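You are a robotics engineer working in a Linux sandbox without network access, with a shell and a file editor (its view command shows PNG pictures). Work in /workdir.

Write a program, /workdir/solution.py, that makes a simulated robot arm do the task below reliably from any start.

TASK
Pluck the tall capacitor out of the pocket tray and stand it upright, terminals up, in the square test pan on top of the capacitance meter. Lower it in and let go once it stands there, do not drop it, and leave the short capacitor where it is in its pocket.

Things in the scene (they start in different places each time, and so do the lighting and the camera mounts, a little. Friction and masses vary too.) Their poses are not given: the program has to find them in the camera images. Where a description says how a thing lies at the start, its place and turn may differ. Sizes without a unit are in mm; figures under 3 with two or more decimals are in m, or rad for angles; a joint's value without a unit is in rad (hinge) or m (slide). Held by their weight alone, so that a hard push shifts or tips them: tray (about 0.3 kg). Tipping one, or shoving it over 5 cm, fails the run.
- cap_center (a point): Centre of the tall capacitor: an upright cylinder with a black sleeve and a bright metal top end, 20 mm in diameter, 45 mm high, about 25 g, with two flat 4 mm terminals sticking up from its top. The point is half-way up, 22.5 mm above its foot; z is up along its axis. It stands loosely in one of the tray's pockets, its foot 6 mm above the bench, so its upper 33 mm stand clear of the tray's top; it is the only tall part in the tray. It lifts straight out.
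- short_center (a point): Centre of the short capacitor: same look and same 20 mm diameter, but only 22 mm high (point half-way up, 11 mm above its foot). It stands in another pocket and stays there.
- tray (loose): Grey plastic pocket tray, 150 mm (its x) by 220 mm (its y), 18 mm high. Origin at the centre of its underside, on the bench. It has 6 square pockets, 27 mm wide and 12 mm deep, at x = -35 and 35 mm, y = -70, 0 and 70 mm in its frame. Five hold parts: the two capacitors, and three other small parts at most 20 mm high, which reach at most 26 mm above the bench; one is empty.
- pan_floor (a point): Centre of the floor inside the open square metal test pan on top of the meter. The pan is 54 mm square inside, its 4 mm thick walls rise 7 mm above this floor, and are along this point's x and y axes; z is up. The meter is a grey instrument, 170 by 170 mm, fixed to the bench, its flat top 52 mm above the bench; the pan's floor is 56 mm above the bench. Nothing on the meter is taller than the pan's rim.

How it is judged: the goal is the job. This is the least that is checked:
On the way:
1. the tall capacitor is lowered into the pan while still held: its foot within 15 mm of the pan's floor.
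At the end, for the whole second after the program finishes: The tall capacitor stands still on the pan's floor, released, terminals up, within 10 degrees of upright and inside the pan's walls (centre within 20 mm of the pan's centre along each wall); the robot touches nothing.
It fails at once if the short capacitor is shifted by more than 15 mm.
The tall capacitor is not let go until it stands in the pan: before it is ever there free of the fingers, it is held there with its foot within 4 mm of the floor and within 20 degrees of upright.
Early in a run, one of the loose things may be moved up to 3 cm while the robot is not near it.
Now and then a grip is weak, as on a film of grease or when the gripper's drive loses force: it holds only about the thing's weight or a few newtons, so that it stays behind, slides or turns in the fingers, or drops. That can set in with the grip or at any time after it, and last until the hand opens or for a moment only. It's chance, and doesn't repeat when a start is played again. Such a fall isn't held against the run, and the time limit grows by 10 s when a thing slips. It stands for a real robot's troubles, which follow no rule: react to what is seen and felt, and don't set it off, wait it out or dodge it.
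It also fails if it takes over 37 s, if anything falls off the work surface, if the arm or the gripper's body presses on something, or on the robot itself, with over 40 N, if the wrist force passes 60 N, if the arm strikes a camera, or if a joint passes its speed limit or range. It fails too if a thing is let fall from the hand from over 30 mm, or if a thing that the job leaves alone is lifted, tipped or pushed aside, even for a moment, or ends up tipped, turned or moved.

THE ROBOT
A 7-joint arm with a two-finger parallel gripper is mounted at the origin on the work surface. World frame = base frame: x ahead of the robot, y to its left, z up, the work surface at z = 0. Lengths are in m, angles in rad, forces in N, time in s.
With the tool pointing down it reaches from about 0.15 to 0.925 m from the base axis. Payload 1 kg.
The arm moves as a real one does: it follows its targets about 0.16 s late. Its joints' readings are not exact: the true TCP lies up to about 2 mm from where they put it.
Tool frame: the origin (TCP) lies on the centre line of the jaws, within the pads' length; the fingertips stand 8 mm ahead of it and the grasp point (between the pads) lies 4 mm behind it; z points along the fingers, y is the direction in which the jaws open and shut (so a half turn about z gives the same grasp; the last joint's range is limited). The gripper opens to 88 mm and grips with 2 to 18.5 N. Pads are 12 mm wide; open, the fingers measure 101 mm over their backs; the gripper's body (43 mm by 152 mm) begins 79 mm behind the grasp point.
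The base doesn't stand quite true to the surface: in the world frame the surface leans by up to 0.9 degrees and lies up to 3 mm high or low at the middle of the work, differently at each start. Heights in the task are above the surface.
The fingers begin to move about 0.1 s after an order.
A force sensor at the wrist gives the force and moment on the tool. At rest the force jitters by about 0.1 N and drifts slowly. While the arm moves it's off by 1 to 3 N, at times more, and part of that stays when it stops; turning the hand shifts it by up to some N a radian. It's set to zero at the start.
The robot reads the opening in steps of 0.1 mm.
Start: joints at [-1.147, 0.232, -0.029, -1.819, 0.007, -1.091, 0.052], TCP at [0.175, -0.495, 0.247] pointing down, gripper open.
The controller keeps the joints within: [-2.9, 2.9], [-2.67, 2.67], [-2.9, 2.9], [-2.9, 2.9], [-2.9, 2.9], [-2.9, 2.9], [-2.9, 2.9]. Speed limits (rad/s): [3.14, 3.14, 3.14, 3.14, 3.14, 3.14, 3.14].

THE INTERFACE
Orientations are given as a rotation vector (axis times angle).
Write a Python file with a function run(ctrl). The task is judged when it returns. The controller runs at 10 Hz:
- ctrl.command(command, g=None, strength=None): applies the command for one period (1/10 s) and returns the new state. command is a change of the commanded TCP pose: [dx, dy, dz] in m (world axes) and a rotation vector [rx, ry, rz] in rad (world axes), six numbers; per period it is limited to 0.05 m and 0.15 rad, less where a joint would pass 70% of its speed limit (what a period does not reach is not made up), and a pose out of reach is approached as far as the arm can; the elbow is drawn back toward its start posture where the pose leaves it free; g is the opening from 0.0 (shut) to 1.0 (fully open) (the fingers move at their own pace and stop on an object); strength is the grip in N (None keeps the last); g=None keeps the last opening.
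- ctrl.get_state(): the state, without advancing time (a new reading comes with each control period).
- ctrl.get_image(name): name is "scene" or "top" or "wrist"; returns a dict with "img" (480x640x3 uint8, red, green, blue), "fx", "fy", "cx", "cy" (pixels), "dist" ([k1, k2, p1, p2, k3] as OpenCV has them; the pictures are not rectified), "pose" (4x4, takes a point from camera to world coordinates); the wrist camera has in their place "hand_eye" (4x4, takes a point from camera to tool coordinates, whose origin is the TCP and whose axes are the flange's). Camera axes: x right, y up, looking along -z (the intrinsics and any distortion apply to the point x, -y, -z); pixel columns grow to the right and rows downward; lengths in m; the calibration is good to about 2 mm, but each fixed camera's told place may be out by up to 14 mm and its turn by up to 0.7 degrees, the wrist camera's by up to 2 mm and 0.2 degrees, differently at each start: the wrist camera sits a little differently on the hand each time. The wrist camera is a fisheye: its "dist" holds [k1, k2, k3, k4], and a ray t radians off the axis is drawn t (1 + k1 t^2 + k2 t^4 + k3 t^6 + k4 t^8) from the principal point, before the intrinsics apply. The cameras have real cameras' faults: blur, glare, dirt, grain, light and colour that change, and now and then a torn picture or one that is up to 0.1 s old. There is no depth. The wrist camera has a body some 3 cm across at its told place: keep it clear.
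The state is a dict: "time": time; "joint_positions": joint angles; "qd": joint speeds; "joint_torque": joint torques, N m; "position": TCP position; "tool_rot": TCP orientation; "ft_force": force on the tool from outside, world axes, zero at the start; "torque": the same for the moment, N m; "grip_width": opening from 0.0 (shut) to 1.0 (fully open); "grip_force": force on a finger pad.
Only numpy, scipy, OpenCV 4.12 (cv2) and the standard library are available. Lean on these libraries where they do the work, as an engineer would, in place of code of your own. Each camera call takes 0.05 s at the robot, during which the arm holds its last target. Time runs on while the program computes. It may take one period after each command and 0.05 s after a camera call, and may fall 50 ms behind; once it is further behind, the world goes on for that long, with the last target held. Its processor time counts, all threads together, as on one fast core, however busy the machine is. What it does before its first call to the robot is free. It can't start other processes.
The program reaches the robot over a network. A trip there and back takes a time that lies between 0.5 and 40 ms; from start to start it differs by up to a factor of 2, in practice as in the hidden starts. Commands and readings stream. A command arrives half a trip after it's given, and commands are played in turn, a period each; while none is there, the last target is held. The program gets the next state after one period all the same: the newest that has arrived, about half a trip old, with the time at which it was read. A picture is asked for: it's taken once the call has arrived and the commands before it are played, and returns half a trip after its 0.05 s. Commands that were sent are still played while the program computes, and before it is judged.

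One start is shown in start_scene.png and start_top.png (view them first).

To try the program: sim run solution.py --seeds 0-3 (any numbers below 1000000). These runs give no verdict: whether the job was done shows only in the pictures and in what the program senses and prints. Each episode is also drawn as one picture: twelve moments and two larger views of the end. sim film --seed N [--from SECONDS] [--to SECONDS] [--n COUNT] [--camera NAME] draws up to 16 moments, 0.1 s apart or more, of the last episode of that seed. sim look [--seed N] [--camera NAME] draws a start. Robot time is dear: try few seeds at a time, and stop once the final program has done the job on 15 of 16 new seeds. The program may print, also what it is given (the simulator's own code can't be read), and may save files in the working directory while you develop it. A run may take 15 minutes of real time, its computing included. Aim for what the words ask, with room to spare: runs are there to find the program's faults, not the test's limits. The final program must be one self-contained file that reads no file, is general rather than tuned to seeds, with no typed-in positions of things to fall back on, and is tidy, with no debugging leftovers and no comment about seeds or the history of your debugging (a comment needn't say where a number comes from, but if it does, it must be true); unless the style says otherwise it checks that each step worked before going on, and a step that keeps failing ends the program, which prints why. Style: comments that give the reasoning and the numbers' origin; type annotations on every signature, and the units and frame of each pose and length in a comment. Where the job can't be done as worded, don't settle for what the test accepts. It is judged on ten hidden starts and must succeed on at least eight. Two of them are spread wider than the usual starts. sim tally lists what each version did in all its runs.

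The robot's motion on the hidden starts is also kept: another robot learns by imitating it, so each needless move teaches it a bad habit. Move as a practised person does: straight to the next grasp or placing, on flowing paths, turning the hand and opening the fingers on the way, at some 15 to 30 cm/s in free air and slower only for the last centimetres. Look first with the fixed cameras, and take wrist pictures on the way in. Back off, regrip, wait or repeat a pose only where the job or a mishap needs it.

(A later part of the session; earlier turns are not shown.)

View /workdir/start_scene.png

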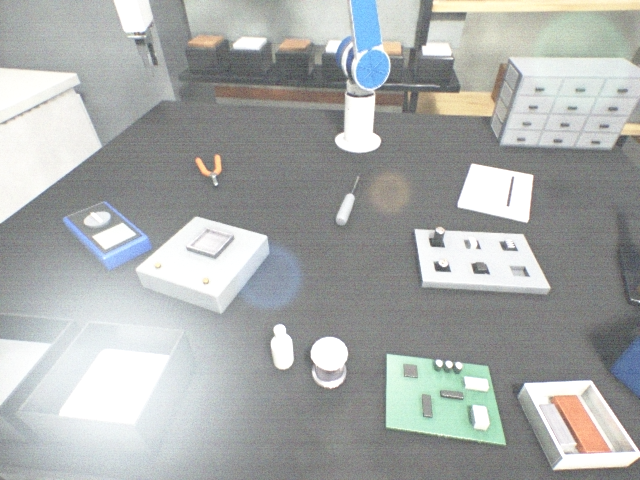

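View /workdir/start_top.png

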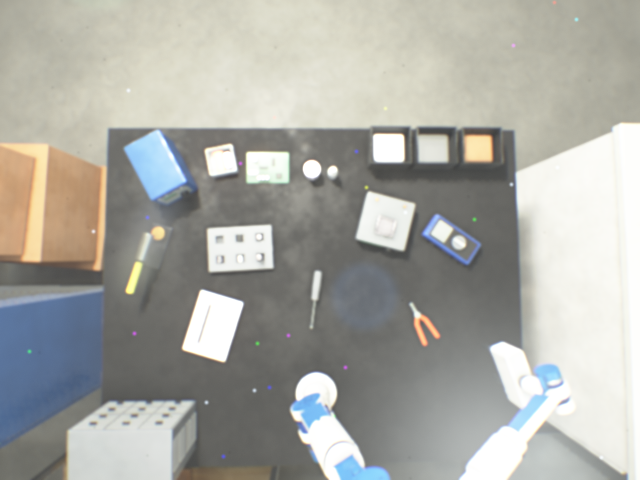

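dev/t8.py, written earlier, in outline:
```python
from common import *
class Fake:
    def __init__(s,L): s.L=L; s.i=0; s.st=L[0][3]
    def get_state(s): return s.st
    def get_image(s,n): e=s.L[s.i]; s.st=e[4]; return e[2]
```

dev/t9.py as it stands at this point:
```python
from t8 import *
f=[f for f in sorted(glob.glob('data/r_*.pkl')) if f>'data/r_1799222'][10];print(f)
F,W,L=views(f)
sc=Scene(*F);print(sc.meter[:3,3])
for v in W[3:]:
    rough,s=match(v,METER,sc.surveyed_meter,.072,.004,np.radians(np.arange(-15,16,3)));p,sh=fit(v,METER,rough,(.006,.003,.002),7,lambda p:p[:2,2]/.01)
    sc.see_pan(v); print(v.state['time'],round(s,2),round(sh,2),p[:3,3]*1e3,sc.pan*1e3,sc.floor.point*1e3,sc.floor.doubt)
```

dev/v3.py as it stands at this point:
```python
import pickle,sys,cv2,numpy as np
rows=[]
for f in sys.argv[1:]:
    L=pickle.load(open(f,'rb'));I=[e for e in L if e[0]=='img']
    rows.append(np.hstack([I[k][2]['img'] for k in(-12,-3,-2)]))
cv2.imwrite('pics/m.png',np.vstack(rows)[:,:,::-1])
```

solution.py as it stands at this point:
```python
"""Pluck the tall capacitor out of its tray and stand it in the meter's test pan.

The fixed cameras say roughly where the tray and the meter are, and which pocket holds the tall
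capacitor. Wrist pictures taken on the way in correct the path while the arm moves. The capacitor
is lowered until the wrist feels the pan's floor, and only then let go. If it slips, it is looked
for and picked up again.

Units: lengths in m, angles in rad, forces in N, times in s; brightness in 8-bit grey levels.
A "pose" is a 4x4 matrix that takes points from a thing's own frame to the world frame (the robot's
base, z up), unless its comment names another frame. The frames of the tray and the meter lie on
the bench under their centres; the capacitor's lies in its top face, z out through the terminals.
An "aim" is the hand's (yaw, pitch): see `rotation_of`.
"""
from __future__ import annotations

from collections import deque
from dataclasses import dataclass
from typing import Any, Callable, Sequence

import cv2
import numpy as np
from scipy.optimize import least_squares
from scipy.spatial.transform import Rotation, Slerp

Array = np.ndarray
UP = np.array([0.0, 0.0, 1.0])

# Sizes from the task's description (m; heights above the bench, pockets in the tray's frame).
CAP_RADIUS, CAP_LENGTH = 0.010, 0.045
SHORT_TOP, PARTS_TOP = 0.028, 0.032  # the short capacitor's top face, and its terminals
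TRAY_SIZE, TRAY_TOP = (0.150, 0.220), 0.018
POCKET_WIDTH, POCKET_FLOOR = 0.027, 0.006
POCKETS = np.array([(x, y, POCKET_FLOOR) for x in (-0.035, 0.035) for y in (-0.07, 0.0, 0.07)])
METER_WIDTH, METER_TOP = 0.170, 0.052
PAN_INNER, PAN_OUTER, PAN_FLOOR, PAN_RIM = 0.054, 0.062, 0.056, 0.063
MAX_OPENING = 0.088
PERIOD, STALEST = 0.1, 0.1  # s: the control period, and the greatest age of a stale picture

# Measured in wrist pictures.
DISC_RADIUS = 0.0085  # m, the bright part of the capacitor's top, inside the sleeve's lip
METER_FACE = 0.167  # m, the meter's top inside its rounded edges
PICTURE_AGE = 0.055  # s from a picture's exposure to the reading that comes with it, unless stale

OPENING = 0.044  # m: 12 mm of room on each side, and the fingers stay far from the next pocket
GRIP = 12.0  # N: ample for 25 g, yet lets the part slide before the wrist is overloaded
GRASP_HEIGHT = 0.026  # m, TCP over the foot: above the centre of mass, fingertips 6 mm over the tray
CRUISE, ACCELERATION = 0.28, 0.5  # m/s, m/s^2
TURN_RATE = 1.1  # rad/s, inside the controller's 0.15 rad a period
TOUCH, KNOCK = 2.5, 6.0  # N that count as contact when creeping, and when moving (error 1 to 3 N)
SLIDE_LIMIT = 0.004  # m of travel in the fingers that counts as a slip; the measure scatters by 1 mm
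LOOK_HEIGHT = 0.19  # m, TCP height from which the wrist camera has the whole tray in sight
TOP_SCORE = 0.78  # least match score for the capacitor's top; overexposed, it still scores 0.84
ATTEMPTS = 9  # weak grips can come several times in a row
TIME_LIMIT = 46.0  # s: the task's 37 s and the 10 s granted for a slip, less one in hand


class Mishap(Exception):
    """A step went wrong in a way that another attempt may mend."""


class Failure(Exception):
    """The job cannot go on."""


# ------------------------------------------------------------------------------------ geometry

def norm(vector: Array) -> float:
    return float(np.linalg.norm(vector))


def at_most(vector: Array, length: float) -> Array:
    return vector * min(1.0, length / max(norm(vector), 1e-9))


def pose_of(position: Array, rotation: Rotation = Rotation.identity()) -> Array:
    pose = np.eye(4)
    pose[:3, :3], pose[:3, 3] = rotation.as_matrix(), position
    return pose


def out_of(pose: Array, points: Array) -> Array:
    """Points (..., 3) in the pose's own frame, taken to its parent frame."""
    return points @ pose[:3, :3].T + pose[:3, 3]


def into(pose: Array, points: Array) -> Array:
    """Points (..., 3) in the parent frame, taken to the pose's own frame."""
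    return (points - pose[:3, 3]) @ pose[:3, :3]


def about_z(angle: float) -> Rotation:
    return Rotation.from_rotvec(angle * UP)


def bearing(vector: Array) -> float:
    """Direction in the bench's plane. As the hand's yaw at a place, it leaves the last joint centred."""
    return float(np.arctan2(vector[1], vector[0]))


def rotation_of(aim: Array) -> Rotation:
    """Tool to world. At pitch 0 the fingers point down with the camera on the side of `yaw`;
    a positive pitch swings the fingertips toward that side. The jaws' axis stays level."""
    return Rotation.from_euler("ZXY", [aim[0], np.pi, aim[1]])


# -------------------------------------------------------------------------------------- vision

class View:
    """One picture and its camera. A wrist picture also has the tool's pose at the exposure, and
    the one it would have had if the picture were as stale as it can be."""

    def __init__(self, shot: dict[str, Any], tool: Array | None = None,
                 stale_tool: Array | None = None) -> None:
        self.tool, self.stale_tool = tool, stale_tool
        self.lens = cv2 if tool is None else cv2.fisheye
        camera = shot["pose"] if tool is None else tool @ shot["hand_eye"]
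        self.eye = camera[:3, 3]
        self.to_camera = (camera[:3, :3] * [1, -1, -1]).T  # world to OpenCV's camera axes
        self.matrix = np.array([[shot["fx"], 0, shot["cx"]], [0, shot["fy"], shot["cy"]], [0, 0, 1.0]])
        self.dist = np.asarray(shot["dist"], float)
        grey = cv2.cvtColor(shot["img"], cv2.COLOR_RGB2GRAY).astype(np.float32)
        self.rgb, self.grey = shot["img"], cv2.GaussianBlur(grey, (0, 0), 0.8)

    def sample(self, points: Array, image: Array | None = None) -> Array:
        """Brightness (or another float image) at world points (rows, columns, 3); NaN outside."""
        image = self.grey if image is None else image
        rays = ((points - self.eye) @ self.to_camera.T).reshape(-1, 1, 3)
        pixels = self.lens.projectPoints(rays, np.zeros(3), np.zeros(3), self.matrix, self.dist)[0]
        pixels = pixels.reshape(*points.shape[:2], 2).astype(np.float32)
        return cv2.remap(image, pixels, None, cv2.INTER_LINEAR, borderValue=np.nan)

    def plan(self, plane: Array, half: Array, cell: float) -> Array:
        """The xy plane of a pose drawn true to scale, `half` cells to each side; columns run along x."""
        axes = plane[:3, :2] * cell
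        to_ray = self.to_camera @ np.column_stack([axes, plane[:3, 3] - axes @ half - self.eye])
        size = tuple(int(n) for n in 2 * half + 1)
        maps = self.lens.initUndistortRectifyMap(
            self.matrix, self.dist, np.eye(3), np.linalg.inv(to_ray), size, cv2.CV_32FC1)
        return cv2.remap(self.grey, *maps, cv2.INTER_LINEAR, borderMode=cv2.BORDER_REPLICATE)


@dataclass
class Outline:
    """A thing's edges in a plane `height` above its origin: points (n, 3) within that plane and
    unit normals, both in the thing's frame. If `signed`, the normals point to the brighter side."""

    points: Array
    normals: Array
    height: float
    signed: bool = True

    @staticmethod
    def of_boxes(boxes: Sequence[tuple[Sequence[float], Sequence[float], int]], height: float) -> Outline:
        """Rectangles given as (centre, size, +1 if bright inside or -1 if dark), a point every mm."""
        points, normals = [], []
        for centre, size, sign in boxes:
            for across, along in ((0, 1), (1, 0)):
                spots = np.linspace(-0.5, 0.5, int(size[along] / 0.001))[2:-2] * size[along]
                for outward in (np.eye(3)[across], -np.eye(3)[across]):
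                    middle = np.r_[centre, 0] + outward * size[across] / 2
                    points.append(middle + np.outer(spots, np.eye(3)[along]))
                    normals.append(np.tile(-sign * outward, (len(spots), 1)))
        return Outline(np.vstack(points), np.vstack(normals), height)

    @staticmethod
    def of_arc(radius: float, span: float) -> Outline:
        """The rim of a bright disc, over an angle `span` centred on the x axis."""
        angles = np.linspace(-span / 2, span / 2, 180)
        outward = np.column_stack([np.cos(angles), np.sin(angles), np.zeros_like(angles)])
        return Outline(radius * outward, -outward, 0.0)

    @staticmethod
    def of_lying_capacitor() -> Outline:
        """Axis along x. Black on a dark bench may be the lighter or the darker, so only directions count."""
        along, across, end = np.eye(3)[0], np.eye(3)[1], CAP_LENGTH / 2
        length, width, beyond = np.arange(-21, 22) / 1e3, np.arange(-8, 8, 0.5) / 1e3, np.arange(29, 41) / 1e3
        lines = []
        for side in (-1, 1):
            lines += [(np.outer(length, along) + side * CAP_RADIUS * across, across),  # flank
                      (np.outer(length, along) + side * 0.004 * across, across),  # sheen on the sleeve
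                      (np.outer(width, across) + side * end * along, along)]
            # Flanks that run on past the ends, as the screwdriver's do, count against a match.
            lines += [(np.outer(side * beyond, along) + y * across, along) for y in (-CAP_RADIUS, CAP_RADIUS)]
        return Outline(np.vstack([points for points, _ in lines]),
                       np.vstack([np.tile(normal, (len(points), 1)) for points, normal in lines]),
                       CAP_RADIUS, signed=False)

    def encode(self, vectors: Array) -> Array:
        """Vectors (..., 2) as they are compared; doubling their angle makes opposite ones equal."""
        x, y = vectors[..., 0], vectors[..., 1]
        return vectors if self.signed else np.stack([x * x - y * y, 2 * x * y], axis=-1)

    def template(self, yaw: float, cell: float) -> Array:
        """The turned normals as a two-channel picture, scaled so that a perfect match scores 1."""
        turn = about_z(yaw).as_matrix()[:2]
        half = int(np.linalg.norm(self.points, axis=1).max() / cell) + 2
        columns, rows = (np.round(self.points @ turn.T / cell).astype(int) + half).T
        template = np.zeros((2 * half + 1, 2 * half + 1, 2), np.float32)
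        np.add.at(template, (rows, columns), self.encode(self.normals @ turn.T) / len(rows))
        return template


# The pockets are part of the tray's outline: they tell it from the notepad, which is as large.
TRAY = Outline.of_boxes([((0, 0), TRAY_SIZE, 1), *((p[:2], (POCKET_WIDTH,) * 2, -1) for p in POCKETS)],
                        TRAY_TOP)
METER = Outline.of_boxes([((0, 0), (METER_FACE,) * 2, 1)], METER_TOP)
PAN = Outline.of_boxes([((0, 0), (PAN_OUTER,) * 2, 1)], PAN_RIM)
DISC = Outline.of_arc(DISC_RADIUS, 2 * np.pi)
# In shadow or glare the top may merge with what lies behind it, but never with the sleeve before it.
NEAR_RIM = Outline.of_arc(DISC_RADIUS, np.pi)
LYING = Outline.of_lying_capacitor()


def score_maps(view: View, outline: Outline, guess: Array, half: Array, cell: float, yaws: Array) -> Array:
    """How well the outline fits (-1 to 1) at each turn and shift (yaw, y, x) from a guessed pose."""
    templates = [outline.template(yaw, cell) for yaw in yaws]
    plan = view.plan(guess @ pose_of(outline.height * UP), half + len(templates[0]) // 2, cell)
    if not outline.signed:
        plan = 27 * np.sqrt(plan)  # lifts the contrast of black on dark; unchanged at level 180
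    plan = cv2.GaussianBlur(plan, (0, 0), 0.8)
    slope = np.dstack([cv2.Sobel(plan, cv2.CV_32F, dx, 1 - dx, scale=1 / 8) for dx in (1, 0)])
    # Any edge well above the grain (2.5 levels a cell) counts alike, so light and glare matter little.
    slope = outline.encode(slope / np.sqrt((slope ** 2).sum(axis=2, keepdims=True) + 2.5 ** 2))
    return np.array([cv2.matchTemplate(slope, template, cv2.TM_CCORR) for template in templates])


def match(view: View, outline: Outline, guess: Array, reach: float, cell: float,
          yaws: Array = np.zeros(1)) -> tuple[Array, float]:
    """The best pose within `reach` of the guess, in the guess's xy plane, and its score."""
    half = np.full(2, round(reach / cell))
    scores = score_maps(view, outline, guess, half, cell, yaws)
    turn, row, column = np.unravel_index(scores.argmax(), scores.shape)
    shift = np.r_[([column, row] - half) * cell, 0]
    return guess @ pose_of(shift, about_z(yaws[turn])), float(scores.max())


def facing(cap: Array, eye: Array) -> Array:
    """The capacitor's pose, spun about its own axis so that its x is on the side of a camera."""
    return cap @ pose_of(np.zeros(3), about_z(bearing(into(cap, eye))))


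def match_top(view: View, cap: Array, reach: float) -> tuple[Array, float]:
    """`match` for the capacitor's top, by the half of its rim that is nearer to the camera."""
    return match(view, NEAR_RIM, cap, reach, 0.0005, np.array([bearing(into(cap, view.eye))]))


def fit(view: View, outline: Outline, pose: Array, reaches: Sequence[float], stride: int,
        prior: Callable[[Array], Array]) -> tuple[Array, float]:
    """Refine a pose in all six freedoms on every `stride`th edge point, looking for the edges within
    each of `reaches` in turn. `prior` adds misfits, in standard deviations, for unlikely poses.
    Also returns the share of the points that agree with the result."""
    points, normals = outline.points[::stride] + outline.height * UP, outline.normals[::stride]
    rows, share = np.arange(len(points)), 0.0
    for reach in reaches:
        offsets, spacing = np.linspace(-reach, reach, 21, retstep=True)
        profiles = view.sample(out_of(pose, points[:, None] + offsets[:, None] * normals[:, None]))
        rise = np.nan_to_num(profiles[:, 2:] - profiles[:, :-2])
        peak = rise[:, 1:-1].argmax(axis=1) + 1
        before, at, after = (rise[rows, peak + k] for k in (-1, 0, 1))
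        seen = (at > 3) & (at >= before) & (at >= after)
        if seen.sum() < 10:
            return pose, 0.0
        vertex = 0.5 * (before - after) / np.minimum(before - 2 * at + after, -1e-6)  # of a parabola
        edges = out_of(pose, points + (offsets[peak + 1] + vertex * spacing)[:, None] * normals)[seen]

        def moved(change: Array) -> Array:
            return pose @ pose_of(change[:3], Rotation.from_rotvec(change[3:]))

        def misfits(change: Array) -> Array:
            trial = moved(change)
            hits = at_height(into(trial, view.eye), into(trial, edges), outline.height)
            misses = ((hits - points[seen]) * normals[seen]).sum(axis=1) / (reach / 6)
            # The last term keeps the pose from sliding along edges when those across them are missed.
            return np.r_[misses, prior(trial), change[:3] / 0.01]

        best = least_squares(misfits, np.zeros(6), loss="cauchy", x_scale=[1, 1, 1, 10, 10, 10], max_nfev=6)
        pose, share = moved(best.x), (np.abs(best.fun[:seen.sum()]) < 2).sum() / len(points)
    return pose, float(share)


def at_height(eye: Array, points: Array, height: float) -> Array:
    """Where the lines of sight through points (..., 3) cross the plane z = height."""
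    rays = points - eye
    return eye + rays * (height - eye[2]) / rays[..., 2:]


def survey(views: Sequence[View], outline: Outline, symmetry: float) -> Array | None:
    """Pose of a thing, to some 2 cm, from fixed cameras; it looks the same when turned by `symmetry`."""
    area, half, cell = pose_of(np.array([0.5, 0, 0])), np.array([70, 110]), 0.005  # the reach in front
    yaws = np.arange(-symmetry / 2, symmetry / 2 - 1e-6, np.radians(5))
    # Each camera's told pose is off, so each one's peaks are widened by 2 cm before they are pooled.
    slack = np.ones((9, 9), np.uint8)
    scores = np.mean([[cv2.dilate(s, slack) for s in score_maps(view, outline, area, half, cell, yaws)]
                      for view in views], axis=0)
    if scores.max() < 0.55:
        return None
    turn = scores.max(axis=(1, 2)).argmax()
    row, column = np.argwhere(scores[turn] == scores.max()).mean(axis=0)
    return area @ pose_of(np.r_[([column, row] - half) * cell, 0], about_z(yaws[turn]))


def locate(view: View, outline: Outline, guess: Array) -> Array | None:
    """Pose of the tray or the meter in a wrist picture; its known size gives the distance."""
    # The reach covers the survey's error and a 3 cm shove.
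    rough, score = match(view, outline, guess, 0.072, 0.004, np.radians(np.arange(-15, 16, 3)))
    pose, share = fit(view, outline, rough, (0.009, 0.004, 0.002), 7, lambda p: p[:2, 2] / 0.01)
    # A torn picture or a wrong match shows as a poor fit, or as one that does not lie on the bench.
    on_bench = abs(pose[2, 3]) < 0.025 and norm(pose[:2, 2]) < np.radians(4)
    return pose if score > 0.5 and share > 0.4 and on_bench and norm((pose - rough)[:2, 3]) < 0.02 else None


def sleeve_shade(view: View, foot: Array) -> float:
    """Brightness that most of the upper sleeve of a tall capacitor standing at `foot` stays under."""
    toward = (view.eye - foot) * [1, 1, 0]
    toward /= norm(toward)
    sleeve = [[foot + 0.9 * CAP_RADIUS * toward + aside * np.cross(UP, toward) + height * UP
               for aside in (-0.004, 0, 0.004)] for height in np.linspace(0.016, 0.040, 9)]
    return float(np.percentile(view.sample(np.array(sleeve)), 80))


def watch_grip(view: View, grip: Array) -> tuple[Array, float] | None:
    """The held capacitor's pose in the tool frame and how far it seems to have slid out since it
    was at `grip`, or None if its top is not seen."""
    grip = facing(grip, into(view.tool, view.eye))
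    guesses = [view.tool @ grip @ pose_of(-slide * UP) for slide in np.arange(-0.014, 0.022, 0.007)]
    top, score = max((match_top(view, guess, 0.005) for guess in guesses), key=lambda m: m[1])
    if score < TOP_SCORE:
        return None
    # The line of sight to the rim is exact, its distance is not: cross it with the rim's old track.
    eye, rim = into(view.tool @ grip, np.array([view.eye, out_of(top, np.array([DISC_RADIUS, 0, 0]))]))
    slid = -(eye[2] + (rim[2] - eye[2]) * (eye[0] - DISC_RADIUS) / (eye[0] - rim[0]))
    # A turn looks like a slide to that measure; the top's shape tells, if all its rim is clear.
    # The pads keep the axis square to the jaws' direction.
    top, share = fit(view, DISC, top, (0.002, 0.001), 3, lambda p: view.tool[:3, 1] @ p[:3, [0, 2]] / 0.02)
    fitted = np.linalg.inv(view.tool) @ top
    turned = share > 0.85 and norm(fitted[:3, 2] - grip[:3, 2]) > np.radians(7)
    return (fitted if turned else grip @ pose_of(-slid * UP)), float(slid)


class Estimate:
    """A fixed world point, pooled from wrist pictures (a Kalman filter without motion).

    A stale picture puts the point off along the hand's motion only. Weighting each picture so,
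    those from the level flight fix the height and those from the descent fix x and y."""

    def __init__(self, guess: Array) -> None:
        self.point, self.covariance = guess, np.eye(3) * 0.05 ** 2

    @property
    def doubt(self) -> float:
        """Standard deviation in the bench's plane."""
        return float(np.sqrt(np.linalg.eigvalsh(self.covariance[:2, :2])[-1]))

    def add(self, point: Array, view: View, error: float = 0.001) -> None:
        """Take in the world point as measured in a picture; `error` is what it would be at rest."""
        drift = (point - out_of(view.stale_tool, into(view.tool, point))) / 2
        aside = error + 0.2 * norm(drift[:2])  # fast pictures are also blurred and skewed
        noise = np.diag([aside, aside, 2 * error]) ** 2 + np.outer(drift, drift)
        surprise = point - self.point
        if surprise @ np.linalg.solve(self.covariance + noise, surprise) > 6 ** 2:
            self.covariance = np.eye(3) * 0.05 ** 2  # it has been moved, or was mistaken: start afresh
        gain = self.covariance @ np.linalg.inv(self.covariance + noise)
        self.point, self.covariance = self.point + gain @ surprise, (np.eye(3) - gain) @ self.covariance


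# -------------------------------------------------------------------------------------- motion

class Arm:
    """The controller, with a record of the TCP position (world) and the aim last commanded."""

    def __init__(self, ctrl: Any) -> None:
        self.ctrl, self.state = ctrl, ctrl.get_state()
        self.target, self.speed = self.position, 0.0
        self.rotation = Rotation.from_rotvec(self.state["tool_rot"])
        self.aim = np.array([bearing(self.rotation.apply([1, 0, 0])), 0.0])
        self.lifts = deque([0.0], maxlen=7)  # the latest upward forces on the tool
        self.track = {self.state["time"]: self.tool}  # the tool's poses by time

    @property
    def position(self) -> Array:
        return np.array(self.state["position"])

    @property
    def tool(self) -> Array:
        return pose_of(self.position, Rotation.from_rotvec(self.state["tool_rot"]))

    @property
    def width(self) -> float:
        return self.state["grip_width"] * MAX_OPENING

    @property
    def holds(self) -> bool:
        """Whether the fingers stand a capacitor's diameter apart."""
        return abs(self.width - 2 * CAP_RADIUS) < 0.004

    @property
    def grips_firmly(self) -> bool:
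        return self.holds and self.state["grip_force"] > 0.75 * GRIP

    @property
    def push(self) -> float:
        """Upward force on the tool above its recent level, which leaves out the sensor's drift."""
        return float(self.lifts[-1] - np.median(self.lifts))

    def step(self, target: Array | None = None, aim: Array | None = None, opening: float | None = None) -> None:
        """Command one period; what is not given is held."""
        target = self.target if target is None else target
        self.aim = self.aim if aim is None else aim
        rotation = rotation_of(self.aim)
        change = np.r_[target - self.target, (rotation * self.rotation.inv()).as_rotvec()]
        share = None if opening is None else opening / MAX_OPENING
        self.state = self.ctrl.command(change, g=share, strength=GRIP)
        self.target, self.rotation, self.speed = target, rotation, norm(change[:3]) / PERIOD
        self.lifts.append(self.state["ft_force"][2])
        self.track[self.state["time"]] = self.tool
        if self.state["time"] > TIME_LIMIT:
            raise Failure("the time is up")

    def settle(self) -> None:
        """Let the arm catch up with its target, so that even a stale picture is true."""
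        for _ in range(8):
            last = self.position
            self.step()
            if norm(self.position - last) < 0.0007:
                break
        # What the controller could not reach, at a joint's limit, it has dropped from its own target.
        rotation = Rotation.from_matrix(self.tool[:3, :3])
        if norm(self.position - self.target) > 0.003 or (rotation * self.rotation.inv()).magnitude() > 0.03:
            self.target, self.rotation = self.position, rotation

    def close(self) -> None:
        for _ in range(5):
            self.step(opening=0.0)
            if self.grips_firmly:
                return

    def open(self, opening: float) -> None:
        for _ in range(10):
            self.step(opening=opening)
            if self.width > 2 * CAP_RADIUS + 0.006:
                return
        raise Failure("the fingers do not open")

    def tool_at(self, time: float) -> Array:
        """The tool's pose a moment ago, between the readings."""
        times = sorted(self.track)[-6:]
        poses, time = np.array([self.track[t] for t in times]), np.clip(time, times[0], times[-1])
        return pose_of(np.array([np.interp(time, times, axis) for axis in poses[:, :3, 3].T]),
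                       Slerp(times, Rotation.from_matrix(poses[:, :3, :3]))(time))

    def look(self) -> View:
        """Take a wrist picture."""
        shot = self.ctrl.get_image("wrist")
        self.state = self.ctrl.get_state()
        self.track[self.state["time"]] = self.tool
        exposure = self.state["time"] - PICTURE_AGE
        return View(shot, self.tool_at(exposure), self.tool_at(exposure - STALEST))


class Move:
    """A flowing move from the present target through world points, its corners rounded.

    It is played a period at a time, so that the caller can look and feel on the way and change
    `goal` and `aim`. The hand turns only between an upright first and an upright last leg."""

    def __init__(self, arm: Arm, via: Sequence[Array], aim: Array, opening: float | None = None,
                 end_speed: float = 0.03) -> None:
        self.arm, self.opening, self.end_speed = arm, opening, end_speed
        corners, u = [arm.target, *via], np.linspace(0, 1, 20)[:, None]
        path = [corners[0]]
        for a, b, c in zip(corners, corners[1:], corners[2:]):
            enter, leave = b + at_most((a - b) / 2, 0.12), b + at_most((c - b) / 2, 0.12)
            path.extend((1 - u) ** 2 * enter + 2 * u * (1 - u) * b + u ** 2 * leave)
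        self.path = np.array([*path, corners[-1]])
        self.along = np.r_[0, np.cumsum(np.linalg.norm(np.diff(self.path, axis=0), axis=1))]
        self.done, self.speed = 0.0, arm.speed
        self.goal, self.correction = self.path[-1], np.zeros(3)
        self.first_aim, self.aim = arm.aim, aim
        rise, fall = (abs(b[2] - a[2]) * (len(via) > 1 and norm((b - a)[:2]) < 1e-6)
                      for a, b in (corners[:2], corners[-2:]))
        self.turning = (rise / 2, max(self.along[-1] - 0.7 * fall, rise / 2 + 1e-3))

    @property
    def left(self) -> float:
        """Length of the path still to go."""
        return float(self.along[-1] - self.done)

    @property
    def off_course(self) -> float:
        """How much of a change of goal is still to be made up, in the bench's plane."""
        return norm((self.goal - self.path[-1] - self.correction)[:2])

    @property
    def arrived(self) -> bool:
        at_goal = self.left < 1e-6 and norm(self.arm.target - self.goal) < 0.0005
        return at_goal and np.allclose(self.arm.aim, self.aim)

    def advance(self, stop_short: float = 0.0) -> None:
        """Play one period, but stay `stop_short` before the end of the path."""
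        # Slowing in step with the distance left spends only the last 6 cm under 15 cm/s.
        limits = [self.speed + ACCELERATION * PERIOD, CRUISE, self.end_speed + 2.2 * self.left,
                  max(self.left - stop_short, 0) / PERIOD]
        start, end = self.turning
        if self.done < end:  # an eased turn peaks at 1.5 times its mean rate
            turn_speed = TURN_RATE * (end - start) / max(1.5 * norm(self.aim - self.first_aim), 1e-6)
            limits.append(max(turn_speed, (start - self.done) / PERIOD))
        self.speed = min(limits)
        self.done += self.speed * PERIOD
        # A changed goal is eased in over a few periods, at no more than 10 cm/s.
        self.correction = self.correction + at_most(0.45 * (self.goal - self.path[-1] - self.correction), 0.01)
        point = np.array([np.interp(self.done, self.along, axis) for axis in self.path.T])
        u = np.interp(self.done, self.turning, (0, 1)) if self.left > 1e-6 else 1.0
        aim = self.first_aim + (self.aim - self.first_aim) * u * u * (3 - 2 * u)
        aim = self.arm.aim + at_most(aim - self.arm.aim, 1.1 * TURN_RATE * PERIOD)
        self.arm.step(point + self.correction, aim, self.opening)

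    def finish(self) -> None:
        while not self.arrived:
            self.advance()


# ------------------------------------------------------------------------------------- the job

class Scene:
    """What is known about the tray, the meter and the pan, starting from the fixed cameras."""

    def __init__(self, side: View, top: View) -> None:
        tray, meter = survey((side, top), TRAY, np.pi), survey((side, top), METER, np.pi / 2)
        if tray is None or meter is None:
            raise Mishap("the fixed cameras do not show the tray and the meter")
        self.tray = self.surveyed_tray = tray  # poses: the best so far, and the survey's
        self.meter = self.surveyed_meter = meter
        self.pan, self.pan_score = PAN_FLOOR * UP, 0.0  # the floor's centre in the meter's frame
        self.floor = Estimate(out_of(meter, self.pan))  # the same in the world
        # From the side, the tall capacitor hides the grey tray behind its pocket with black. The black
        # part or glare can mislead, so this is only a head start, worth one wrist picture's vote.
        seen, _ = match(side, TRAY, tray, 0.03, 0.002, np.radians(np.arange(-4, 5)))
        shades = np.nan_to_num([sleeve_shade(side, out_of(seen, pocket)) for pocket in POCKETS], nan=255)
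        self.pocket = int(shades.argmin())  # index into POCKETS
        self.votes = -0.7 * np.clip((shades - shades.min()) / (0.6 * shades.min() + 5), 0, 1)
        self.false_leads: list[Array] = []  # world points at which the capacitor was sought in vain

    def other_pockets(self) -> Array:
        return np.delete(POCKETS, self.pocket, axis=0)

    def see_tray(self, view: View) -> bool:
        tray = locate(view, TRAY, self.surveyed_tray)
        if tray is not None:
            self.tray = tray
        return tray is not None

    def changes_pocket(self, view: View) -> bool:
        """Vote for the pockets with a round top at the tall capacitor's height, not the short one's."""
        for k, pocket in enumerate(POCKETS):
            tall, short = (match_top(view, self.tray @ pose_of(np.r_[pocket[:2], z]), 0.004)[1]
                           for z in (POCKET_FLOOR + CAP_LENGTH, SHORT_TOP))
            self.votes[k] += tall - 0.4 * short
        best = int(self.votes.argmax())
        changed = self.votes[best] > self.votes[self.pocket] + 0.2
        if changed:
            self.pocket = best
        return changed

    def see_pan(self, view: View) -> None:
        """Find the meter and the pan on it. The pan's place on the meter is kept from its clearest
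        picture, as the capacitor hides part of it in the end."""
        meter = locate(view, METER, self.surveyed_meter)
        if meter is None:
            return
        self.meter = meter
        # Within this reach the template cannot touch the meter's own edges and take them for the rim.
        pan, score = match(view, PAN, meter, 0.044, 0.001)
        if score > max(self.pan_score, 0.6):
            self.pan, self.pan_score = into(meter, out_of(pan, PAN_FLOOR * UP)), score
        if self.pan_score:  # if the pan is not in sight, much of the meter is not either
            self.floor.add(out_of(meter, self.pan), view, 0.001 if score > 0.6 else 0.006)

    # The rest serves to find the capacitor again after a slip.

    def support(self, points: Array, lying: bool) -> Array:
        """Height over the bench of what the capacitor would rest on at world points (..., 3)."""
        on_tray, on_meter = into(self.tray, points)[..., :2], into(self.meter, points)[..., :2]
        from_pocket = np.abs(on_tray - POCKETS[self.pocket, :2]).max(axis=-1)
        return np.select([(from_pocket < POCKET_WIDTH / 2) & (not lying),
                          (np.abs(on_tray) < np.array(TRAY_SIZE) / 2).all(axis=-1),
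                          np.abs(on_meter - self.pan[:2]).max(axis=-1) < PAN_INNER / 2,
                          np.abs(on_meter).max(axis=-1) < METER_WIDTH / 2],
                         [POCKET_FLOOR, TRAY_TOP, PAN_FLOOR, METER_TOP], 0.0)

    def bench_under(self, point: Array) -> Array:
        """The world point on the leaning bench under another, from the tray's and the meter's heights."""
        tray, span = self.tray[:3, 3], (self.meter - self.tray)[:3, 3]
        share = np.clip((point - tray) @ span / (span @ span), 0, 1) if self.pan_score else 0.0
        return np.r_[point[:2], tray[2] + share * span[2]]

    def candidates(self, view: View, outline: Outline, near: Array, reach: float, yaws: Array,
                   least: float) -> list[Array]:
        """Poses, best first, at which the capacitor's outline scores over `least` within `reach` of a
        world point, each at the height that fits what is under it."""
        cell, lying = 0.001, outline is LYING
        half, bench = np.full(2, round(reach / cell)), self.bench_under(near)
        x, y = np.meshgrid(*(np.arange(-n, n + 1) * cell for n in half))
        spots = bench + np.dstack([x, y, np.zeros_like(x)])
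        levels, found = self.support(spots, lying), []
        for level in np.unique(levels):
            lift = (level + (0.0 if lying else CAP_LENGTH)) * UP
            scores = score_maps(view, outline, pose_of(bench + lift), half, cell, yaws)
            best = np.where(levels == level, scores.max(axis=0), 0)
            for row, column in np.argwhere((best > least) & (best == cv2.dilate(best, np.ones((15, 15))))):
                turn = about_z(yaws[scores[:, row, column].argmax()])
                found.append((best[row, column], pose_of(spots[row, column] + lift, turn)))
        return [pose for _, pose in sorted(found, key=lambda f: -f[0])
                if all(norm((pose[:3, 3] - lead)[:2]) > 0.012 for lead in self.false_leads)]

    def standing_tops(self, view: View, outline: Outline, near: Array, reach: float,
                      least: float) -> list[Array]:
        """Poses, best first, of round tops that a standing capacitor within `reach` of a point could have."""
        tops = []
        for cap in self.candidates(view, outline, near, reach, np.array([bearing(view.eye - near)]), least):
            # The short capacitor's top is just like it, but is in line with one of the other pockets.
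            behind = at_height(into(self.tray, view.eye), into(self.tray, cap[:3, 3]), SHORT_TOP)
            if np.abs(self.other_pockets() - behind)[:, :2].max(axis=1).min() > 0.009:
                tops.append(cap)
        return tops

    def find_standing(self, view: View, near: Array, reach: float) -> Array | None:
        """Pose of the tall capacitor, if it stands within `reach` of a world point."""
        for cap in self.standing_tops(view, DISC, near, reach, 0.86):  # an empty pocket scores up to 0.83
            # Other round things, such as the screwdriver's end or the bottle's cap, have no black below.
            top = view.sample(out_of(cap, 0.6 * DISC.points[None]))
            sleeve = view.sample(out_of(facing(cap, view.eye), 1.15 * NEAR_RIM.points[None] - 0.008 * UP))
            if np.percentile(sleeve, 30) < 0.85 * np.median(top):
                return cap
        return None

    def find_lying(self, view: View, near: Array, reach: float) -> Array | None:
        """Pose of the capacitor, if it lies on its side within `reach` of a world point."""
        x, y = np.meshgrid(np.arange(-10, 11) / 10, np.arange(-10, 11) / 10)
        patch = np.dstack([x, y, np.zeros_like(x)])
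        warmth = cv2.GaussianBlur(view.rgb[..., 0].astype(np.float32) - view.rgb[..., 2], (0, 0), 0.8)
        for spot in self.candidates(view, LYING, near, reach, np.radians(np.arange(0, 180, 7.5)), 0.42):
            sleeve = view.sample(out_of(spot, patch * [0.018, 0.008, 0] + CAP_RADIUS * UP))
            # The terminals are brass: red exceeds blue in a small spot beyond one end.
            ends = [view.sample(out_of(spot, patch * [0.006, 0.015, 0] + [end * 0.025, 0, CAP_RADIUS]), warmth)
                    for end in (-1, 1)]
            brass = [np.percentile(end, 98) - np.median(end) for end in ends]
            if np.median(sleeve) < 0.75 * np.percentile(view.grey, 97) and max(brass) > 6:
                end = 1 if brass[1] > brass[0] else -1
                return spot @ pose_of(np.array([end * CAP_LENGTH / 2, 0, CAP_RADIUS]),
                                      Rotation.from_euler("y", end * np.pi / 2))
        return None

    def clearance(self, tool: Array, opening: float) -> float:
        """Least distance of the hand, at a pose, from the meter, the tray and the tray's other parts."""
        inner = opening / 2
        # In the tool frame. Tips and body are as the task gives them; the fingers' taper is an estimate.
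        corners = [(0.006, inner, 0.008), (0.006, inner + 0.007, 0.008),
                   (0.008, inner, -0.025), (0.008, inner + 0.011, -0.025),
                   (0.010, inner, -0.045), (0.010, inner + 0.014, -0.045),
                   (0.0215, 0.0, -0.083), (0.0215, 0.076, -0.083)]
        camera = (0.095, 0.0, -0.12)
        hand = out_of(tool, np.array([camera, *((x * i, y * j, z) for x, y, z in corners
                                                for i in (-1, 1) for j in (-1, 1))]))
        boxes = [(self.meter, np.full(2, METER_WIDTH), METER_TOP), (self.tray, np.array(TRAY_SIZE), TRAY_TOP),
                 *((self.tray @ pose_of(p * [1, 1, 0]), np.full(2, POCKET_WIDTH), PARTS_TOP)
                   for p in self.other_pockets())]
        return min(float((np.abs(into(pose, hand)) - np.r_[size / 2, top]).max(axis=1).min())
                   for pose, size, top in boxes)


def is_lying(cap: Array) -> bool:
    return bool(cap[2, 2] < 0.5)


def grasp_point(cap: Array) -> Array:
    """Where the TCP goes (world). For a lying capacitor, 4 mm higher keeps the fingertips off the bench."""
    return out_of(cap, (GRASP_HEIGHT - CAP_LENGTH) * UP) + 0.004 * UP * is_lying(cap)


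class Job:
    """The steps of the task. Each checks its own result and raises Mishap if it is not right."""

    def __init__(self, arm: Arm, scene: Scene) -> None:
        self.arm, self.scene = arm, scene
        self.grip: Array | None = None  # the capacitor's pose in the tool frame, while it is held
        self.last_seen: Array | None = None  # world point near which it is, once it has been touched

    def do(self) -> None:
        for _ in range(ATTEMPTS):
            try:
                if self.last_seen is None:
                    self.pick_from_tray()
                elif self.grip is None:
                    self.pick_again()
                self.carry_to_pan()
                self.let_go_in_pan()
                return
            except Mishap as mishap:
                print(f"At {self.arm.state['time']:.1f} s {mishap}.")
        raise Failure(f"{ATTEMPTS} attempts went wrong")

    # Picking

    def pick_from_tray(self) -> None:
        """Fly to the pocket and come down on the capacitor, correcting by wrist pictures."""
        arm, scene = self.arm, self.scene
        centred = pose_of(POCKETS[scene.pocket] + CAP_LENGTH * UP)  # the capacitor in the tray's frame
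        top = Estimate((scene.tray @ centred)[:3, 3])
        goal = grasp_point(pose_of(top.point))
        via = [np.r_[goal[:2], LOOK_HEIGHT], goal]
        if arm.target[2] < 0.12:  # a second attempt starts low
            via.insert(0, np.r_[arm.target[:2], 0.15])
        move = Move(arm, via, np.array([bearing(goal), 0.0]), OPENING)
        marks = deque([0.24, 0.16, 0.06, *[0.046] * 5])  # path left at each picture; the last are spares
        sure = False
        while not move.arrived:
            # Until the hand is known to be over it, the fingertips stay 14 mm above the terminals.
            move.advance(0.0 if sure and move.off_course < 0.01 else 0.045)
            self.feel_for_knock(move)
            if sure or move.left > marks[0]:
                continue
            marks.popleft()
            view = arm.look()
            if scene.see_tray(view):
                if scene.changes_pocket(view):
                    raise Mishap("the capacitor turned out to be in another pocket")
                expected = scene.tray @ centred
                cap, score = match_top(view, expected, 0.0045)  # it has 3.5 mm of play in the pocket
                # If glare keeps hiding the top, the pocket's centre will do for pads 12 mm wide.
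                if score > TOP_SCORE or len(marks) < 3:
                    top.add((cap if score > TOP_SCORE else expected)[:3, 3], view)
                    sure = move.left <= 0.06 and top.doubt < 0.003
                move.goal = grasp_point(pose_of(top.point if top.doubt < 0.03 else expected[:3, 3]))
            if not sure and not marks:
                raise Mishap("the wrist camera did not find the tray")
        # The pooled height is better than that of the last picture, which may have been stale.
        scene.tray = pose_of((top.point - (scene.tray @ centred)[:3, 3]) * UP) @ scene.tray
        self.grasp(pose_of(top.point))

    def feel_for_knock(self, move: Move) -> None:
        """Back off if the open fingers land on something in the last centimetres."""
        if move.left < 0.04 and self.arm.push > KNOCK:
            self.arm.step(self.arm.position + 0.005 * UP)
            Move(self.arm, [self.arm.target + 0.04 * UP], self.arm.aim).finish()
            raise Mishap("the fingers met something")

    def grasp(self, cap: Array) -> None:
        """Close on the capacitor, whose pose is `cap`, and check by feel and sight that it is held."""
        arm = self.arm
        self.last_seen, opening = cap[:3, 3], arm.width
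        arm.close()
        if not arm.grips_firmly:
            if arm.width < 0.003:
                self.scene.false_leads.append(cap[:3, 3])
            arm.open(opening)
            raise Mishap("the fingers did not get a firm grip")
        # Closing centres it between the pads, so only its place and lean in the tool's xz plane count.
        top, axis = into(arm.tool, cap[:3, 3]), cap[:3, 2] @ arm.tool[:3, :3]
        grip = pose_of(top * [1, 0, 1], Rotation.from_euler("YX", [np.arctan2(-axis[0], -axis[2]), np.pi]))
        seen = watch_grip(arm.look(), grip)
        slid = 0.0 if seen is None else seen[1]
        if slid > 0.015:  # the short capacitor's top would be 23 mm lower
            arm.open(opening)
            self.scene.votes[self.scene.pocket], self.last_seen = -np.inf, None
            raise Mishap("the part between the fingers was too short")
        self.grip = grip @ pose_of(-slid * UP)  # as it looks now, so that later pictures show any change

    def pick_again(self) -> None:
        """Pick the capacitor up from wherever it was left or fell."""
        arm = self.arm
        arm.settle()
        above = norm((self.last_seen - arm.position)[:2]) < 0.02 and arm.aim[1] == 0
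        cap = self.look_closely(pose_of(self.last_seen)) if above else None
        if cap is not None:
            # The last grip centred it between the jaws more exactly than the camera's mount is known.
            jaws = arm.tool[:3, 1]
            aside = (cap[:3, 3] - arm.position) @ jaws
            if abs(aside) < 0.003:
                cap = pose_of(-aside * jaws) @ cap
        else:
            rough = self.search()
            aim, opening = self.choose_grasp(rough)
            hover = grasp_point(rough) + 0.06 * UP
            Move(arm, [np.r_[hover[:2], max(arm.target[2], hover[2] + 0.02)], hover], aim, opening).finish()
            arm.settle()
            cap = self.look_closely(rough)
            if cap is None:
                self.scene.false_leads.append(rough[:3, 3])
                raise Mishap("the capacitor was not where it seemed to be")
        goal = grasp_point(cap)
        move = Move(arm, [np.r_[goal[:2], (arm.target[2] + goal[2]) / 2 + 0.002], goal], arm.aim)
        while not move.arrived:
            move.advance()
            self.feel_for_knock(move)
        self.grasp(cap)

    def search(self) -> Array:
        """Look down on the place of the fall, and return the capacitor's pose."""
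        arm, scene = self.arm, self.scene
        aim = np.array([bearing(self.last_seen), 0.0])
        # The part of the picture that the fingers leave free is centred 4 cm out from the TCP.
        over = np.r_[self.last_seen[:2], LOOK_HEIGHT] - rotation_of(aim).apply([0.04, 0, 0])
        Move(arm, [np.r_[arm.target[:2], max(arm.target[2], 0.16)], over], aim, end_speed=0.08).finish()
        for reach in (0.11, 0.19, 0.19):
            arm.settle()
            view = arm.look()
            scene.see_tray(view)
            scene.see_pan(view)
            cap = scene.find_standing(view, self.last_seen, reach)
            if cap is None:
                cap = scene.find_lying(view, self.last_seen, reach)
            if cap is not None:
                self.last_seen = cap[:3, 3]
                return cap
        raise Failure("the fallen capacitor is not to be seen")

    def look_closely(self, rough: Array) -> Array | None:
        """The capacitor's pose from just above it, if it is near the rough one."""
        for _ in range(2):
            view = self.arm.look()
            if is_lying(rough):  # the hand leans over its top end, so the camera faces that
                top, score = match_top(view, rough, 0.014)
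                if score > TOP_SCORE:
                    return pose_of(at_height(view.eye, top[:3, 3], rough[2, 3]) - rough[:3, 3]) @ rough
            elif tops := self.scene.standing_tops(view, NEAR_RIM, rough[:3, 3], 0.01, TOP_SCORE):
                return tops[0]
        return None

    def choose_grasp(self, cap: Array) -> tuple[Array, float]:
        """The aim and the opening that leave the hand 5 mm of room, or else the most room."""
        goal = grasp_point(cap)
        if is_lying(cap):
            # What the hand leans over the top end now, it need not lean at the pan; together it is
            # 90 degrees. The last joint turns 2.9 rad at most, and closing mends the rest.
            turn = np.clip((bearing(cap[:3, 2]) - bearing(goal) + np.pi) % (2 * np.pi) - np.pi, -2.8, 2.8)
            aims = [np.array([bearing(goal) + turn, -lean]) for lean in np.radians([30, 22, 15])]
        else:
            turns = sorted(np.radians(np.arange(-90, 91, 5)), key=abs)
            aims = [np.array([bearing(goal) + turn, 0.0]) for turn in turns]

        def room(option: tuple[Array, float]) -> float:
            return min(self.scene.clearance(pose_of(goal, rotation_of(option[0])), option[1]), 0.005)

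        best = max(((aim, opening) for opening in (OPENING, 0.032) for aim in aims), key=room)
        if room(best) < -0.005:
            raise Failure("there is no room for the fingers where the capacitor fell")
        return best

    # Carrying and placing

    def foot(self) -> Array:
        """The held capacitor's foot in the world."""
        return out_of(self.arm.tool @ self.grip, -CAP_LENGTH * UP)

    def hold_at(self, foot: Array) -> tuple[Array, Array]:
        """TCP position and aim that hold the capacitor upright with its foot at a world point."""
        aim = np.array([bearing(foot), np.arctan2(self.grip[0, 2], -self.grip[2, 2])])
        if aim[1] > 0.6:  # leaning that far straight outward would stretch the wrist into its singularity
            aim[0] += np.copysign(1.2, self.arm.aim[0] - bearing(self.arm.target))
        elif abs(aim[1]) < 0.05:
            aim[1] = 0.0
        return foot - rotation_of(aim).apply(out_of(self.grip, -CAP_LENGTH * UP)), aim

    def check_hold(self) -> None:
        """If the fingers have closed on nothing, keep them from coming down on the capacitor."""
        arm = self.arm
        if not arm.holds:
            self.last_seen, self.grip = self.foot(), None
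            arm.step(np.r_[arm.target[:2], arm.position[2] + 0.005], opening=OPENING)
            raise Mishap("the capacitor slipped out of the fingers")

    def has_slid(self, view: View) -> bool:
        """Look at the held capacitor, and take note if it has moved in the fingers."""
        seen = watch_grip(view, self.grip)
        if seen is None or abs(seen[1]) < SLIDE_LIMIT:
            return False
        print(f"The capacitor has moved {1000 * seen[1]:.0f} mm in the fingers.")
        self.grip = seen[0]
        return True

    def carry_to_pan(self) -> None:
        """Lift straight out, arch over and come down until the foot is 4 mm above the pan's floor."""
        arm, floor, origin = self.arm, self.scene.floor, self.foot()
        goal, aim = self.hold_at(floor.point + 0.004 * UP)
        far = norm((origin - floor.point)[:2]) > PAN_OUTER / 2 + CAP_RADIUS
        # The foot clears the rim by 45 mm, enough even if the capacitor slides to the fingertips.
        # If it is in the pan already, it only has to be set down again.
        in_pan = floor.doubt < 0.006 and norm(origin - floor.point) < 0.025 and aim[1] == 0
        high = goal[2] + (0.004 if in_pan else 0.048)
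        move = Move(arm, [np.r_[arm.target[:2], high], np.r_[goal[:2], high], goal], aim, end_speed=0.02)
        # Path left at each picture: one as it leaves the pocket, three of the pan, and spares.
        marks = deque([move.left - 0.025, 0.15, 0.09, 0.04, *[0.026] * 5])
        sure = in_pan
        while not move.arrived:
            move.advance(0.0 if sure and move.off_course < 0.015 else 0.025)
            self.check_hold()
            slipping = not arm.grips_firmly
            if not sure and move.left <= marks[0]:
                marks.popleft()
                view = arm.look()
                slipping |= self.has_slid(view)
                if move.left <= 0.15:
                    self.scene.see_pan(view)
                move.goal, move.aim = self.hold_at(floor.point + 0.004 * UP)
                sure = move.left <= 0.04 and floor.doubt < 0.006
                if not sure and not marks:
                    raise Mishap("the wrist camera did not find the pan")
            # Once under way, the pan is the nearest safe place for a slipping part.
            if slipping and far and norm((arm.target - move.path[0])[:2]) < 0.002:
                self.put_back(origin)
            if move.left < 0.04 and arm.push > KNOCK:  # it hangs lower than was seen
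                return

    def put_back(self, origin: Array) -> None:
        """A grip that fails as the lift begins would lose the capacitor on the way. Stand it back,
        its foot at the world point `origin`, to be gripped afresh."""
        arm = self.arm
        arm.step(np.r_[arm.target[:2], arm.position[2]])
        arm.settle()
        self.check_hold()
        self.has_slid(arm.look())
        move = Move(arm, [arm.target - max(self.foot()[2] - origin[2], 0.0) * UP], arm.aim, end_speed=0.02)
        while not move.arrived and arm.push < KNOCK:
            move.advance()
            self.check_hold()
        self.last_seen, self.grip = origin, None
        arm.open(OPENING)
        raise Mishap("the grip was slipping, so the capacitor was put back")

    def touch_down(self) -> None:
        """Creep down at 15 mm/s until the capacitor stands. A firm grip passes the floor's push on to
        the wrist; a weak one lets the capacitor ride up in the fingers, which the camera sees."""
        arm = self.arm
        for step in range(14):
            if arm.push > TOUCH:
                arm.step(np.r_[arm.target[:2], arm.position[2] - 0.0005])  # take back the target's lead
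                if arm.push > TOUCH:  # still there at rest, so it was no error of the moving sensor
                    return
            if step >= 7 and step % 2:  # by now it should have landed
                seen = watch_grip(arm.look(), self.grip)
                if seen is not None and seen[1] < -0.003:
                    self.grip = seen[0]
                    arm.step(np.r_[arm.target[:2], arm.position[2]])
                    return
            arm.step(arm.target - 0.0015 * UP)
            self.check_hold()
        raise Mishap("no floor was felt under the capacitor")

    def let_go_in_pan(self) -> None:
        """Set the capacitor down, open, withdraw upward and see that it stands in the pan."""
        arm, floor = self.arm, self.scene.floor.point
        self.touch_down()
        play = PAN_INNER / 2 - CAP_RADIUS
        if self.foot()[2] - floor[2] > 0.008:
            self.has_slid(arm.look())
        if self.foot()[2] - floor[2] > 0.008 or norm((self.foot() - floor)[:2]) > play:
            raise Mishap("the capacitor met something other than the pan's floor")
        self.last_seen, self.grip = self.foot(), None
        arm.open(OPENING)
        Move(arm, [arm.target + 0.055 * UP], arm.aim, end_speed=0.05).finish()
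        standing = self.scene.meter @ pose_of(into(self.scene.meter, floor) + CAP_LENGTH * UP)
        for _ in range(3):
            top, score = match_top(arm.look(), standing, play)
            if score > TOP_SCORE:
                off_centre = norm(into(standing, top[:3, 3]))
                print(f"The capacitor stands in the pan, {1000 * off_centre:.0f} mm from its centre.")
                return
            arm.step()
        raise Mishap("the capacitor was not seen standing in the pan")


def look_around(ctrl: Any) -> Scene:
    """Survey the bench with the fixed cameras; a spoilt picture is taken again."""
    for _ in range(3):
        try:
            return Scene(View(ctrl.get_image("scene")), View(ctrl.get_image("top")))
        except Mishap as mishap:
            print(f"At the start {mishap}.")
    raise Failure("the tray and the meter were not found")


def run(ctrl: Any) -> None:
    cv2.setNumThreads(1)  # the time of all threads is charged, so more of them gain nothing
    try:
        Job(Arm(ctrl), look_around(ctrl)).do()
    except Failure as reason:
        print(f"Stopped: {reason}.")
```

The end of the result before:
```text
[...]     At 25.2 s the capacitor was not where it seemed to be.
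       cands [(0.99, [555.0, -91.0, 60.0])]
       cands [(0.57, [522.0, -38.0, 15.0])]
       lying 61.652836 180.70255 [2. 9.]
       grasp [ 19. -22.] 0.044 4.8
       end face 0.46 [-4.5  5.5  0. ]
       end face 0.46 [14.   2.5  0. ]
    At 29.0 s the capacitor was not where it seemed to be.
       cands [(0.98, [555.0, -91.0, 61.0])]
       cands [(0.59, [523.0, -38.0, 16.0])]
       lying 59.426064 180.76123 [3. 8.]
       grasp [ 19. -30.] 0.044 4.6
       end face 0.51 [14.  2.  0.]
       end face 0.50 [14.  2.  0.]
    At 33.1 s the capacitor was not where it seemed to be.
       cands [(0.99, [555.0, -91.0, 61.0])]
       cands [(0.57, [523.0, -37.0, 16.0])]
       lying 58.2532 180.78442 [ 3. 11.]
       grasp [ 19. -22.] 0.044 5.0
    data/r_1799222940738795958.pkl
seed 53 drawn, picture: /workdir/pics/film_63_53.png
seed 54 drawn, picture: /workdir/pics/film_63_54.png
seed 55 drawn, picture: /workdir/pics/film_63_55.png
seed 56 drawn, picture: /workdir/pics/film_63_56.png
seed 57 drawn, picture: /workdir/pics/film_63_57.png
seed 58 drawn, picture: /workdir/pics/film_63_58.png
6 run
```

```bash
cd /workdir; python3 - <<'E'
exec(open('dev/ed.py').read())
rep('''        best = least_squares(misfits, np.zeros(6), loss="cauchy", x_scale=[1, 1, 1, 10, 10, 10], max_nfev=6)
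''','''        scale = np.repeat([2 * reach, 2 * reach / np.abs(outline.points).max()], 3)  # likely shift and turn
        best = least_squares(misfits, np.zeros(6), loss="cauchy", x_scale=scale, max_nfev=6)
''')
save()
E
cat > dev/t15.py <<'E'
from t8 import *
import solution as S, time
R=[];H=[];of=S.fit
def spy(*a):
    r=of(*a); spy.r=r; return r
S.fit=spy
for f in sorted(glob.glob('data/r_*.pkl'))[::2]:
    F,W,L=views(f); sc=Scene(*F)
    g=pose_of(np.array([0,0,-.019]),Rotation.from_euler('x',np.pi))
    for v in W[:12]:
        if v.tool[2,2]>-.99: continue
        if .21<v.state['grip_width']<.23 and watch_grip(v,g) is not None:
            p=np.linalg.inv(v.tool)@spy.r[0]; H.append((spy.r[1],np.degrees(p[0,2])))
        for o,q in ((TRAY,sc.tray),(METER,sc.meter)):
            if norm((q[:3,3]-v.tool[:3,3])[:2])>.17 or v.tool[2,3]<.07: continue
            t=time.process_time();p=locate(v,o,q);R.append((o is TRAY,p is not None,spy.r[1],np.degrees(norm(spy.r[0][:2,2])),time.process_time()-t))
R=np.array(R,float);H=np.array(H);print(R[R[:,0]==1].mean(0),R[R[:,0]==0].mean(0));k=H[:,0]>.85;print(len(H),k.mean(),H[k,1].mean(),H[k,1].std(),np.abs(H[k,1]).max(),(np.abs(H[:,1])<.01).mean())
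E
python3 dev/t15.py; python3 - <<'E'
import pickle,cv2,numpy as np
t=[]
for f,ks in (('897285047559',(9,10,12)),('940738795958',(10,11,13))):
    I=[e for e in pickle.load(open(f'data/r_1799222{f}.pkl','rb')) if e[0]=='img']
    for k in ks: t.append((255*(I[k][2]['img']/255)**.7).astype(np.uint8))
cv2.imwrite('pics/m.png',np.vstack([np.hstack(t[k:k+3]) for k in(0,3)])[:,:,::-1])
E
```

View /workdir/pics/m.png

```text
[1.   1.   0.65 1.1  0.05] [0.   0.96 0.81 1.1  0.04]
116 0.5775862068965517 1.8581696431863934 1.703822283195474 6.950843025279513 0.008620689655172414
```

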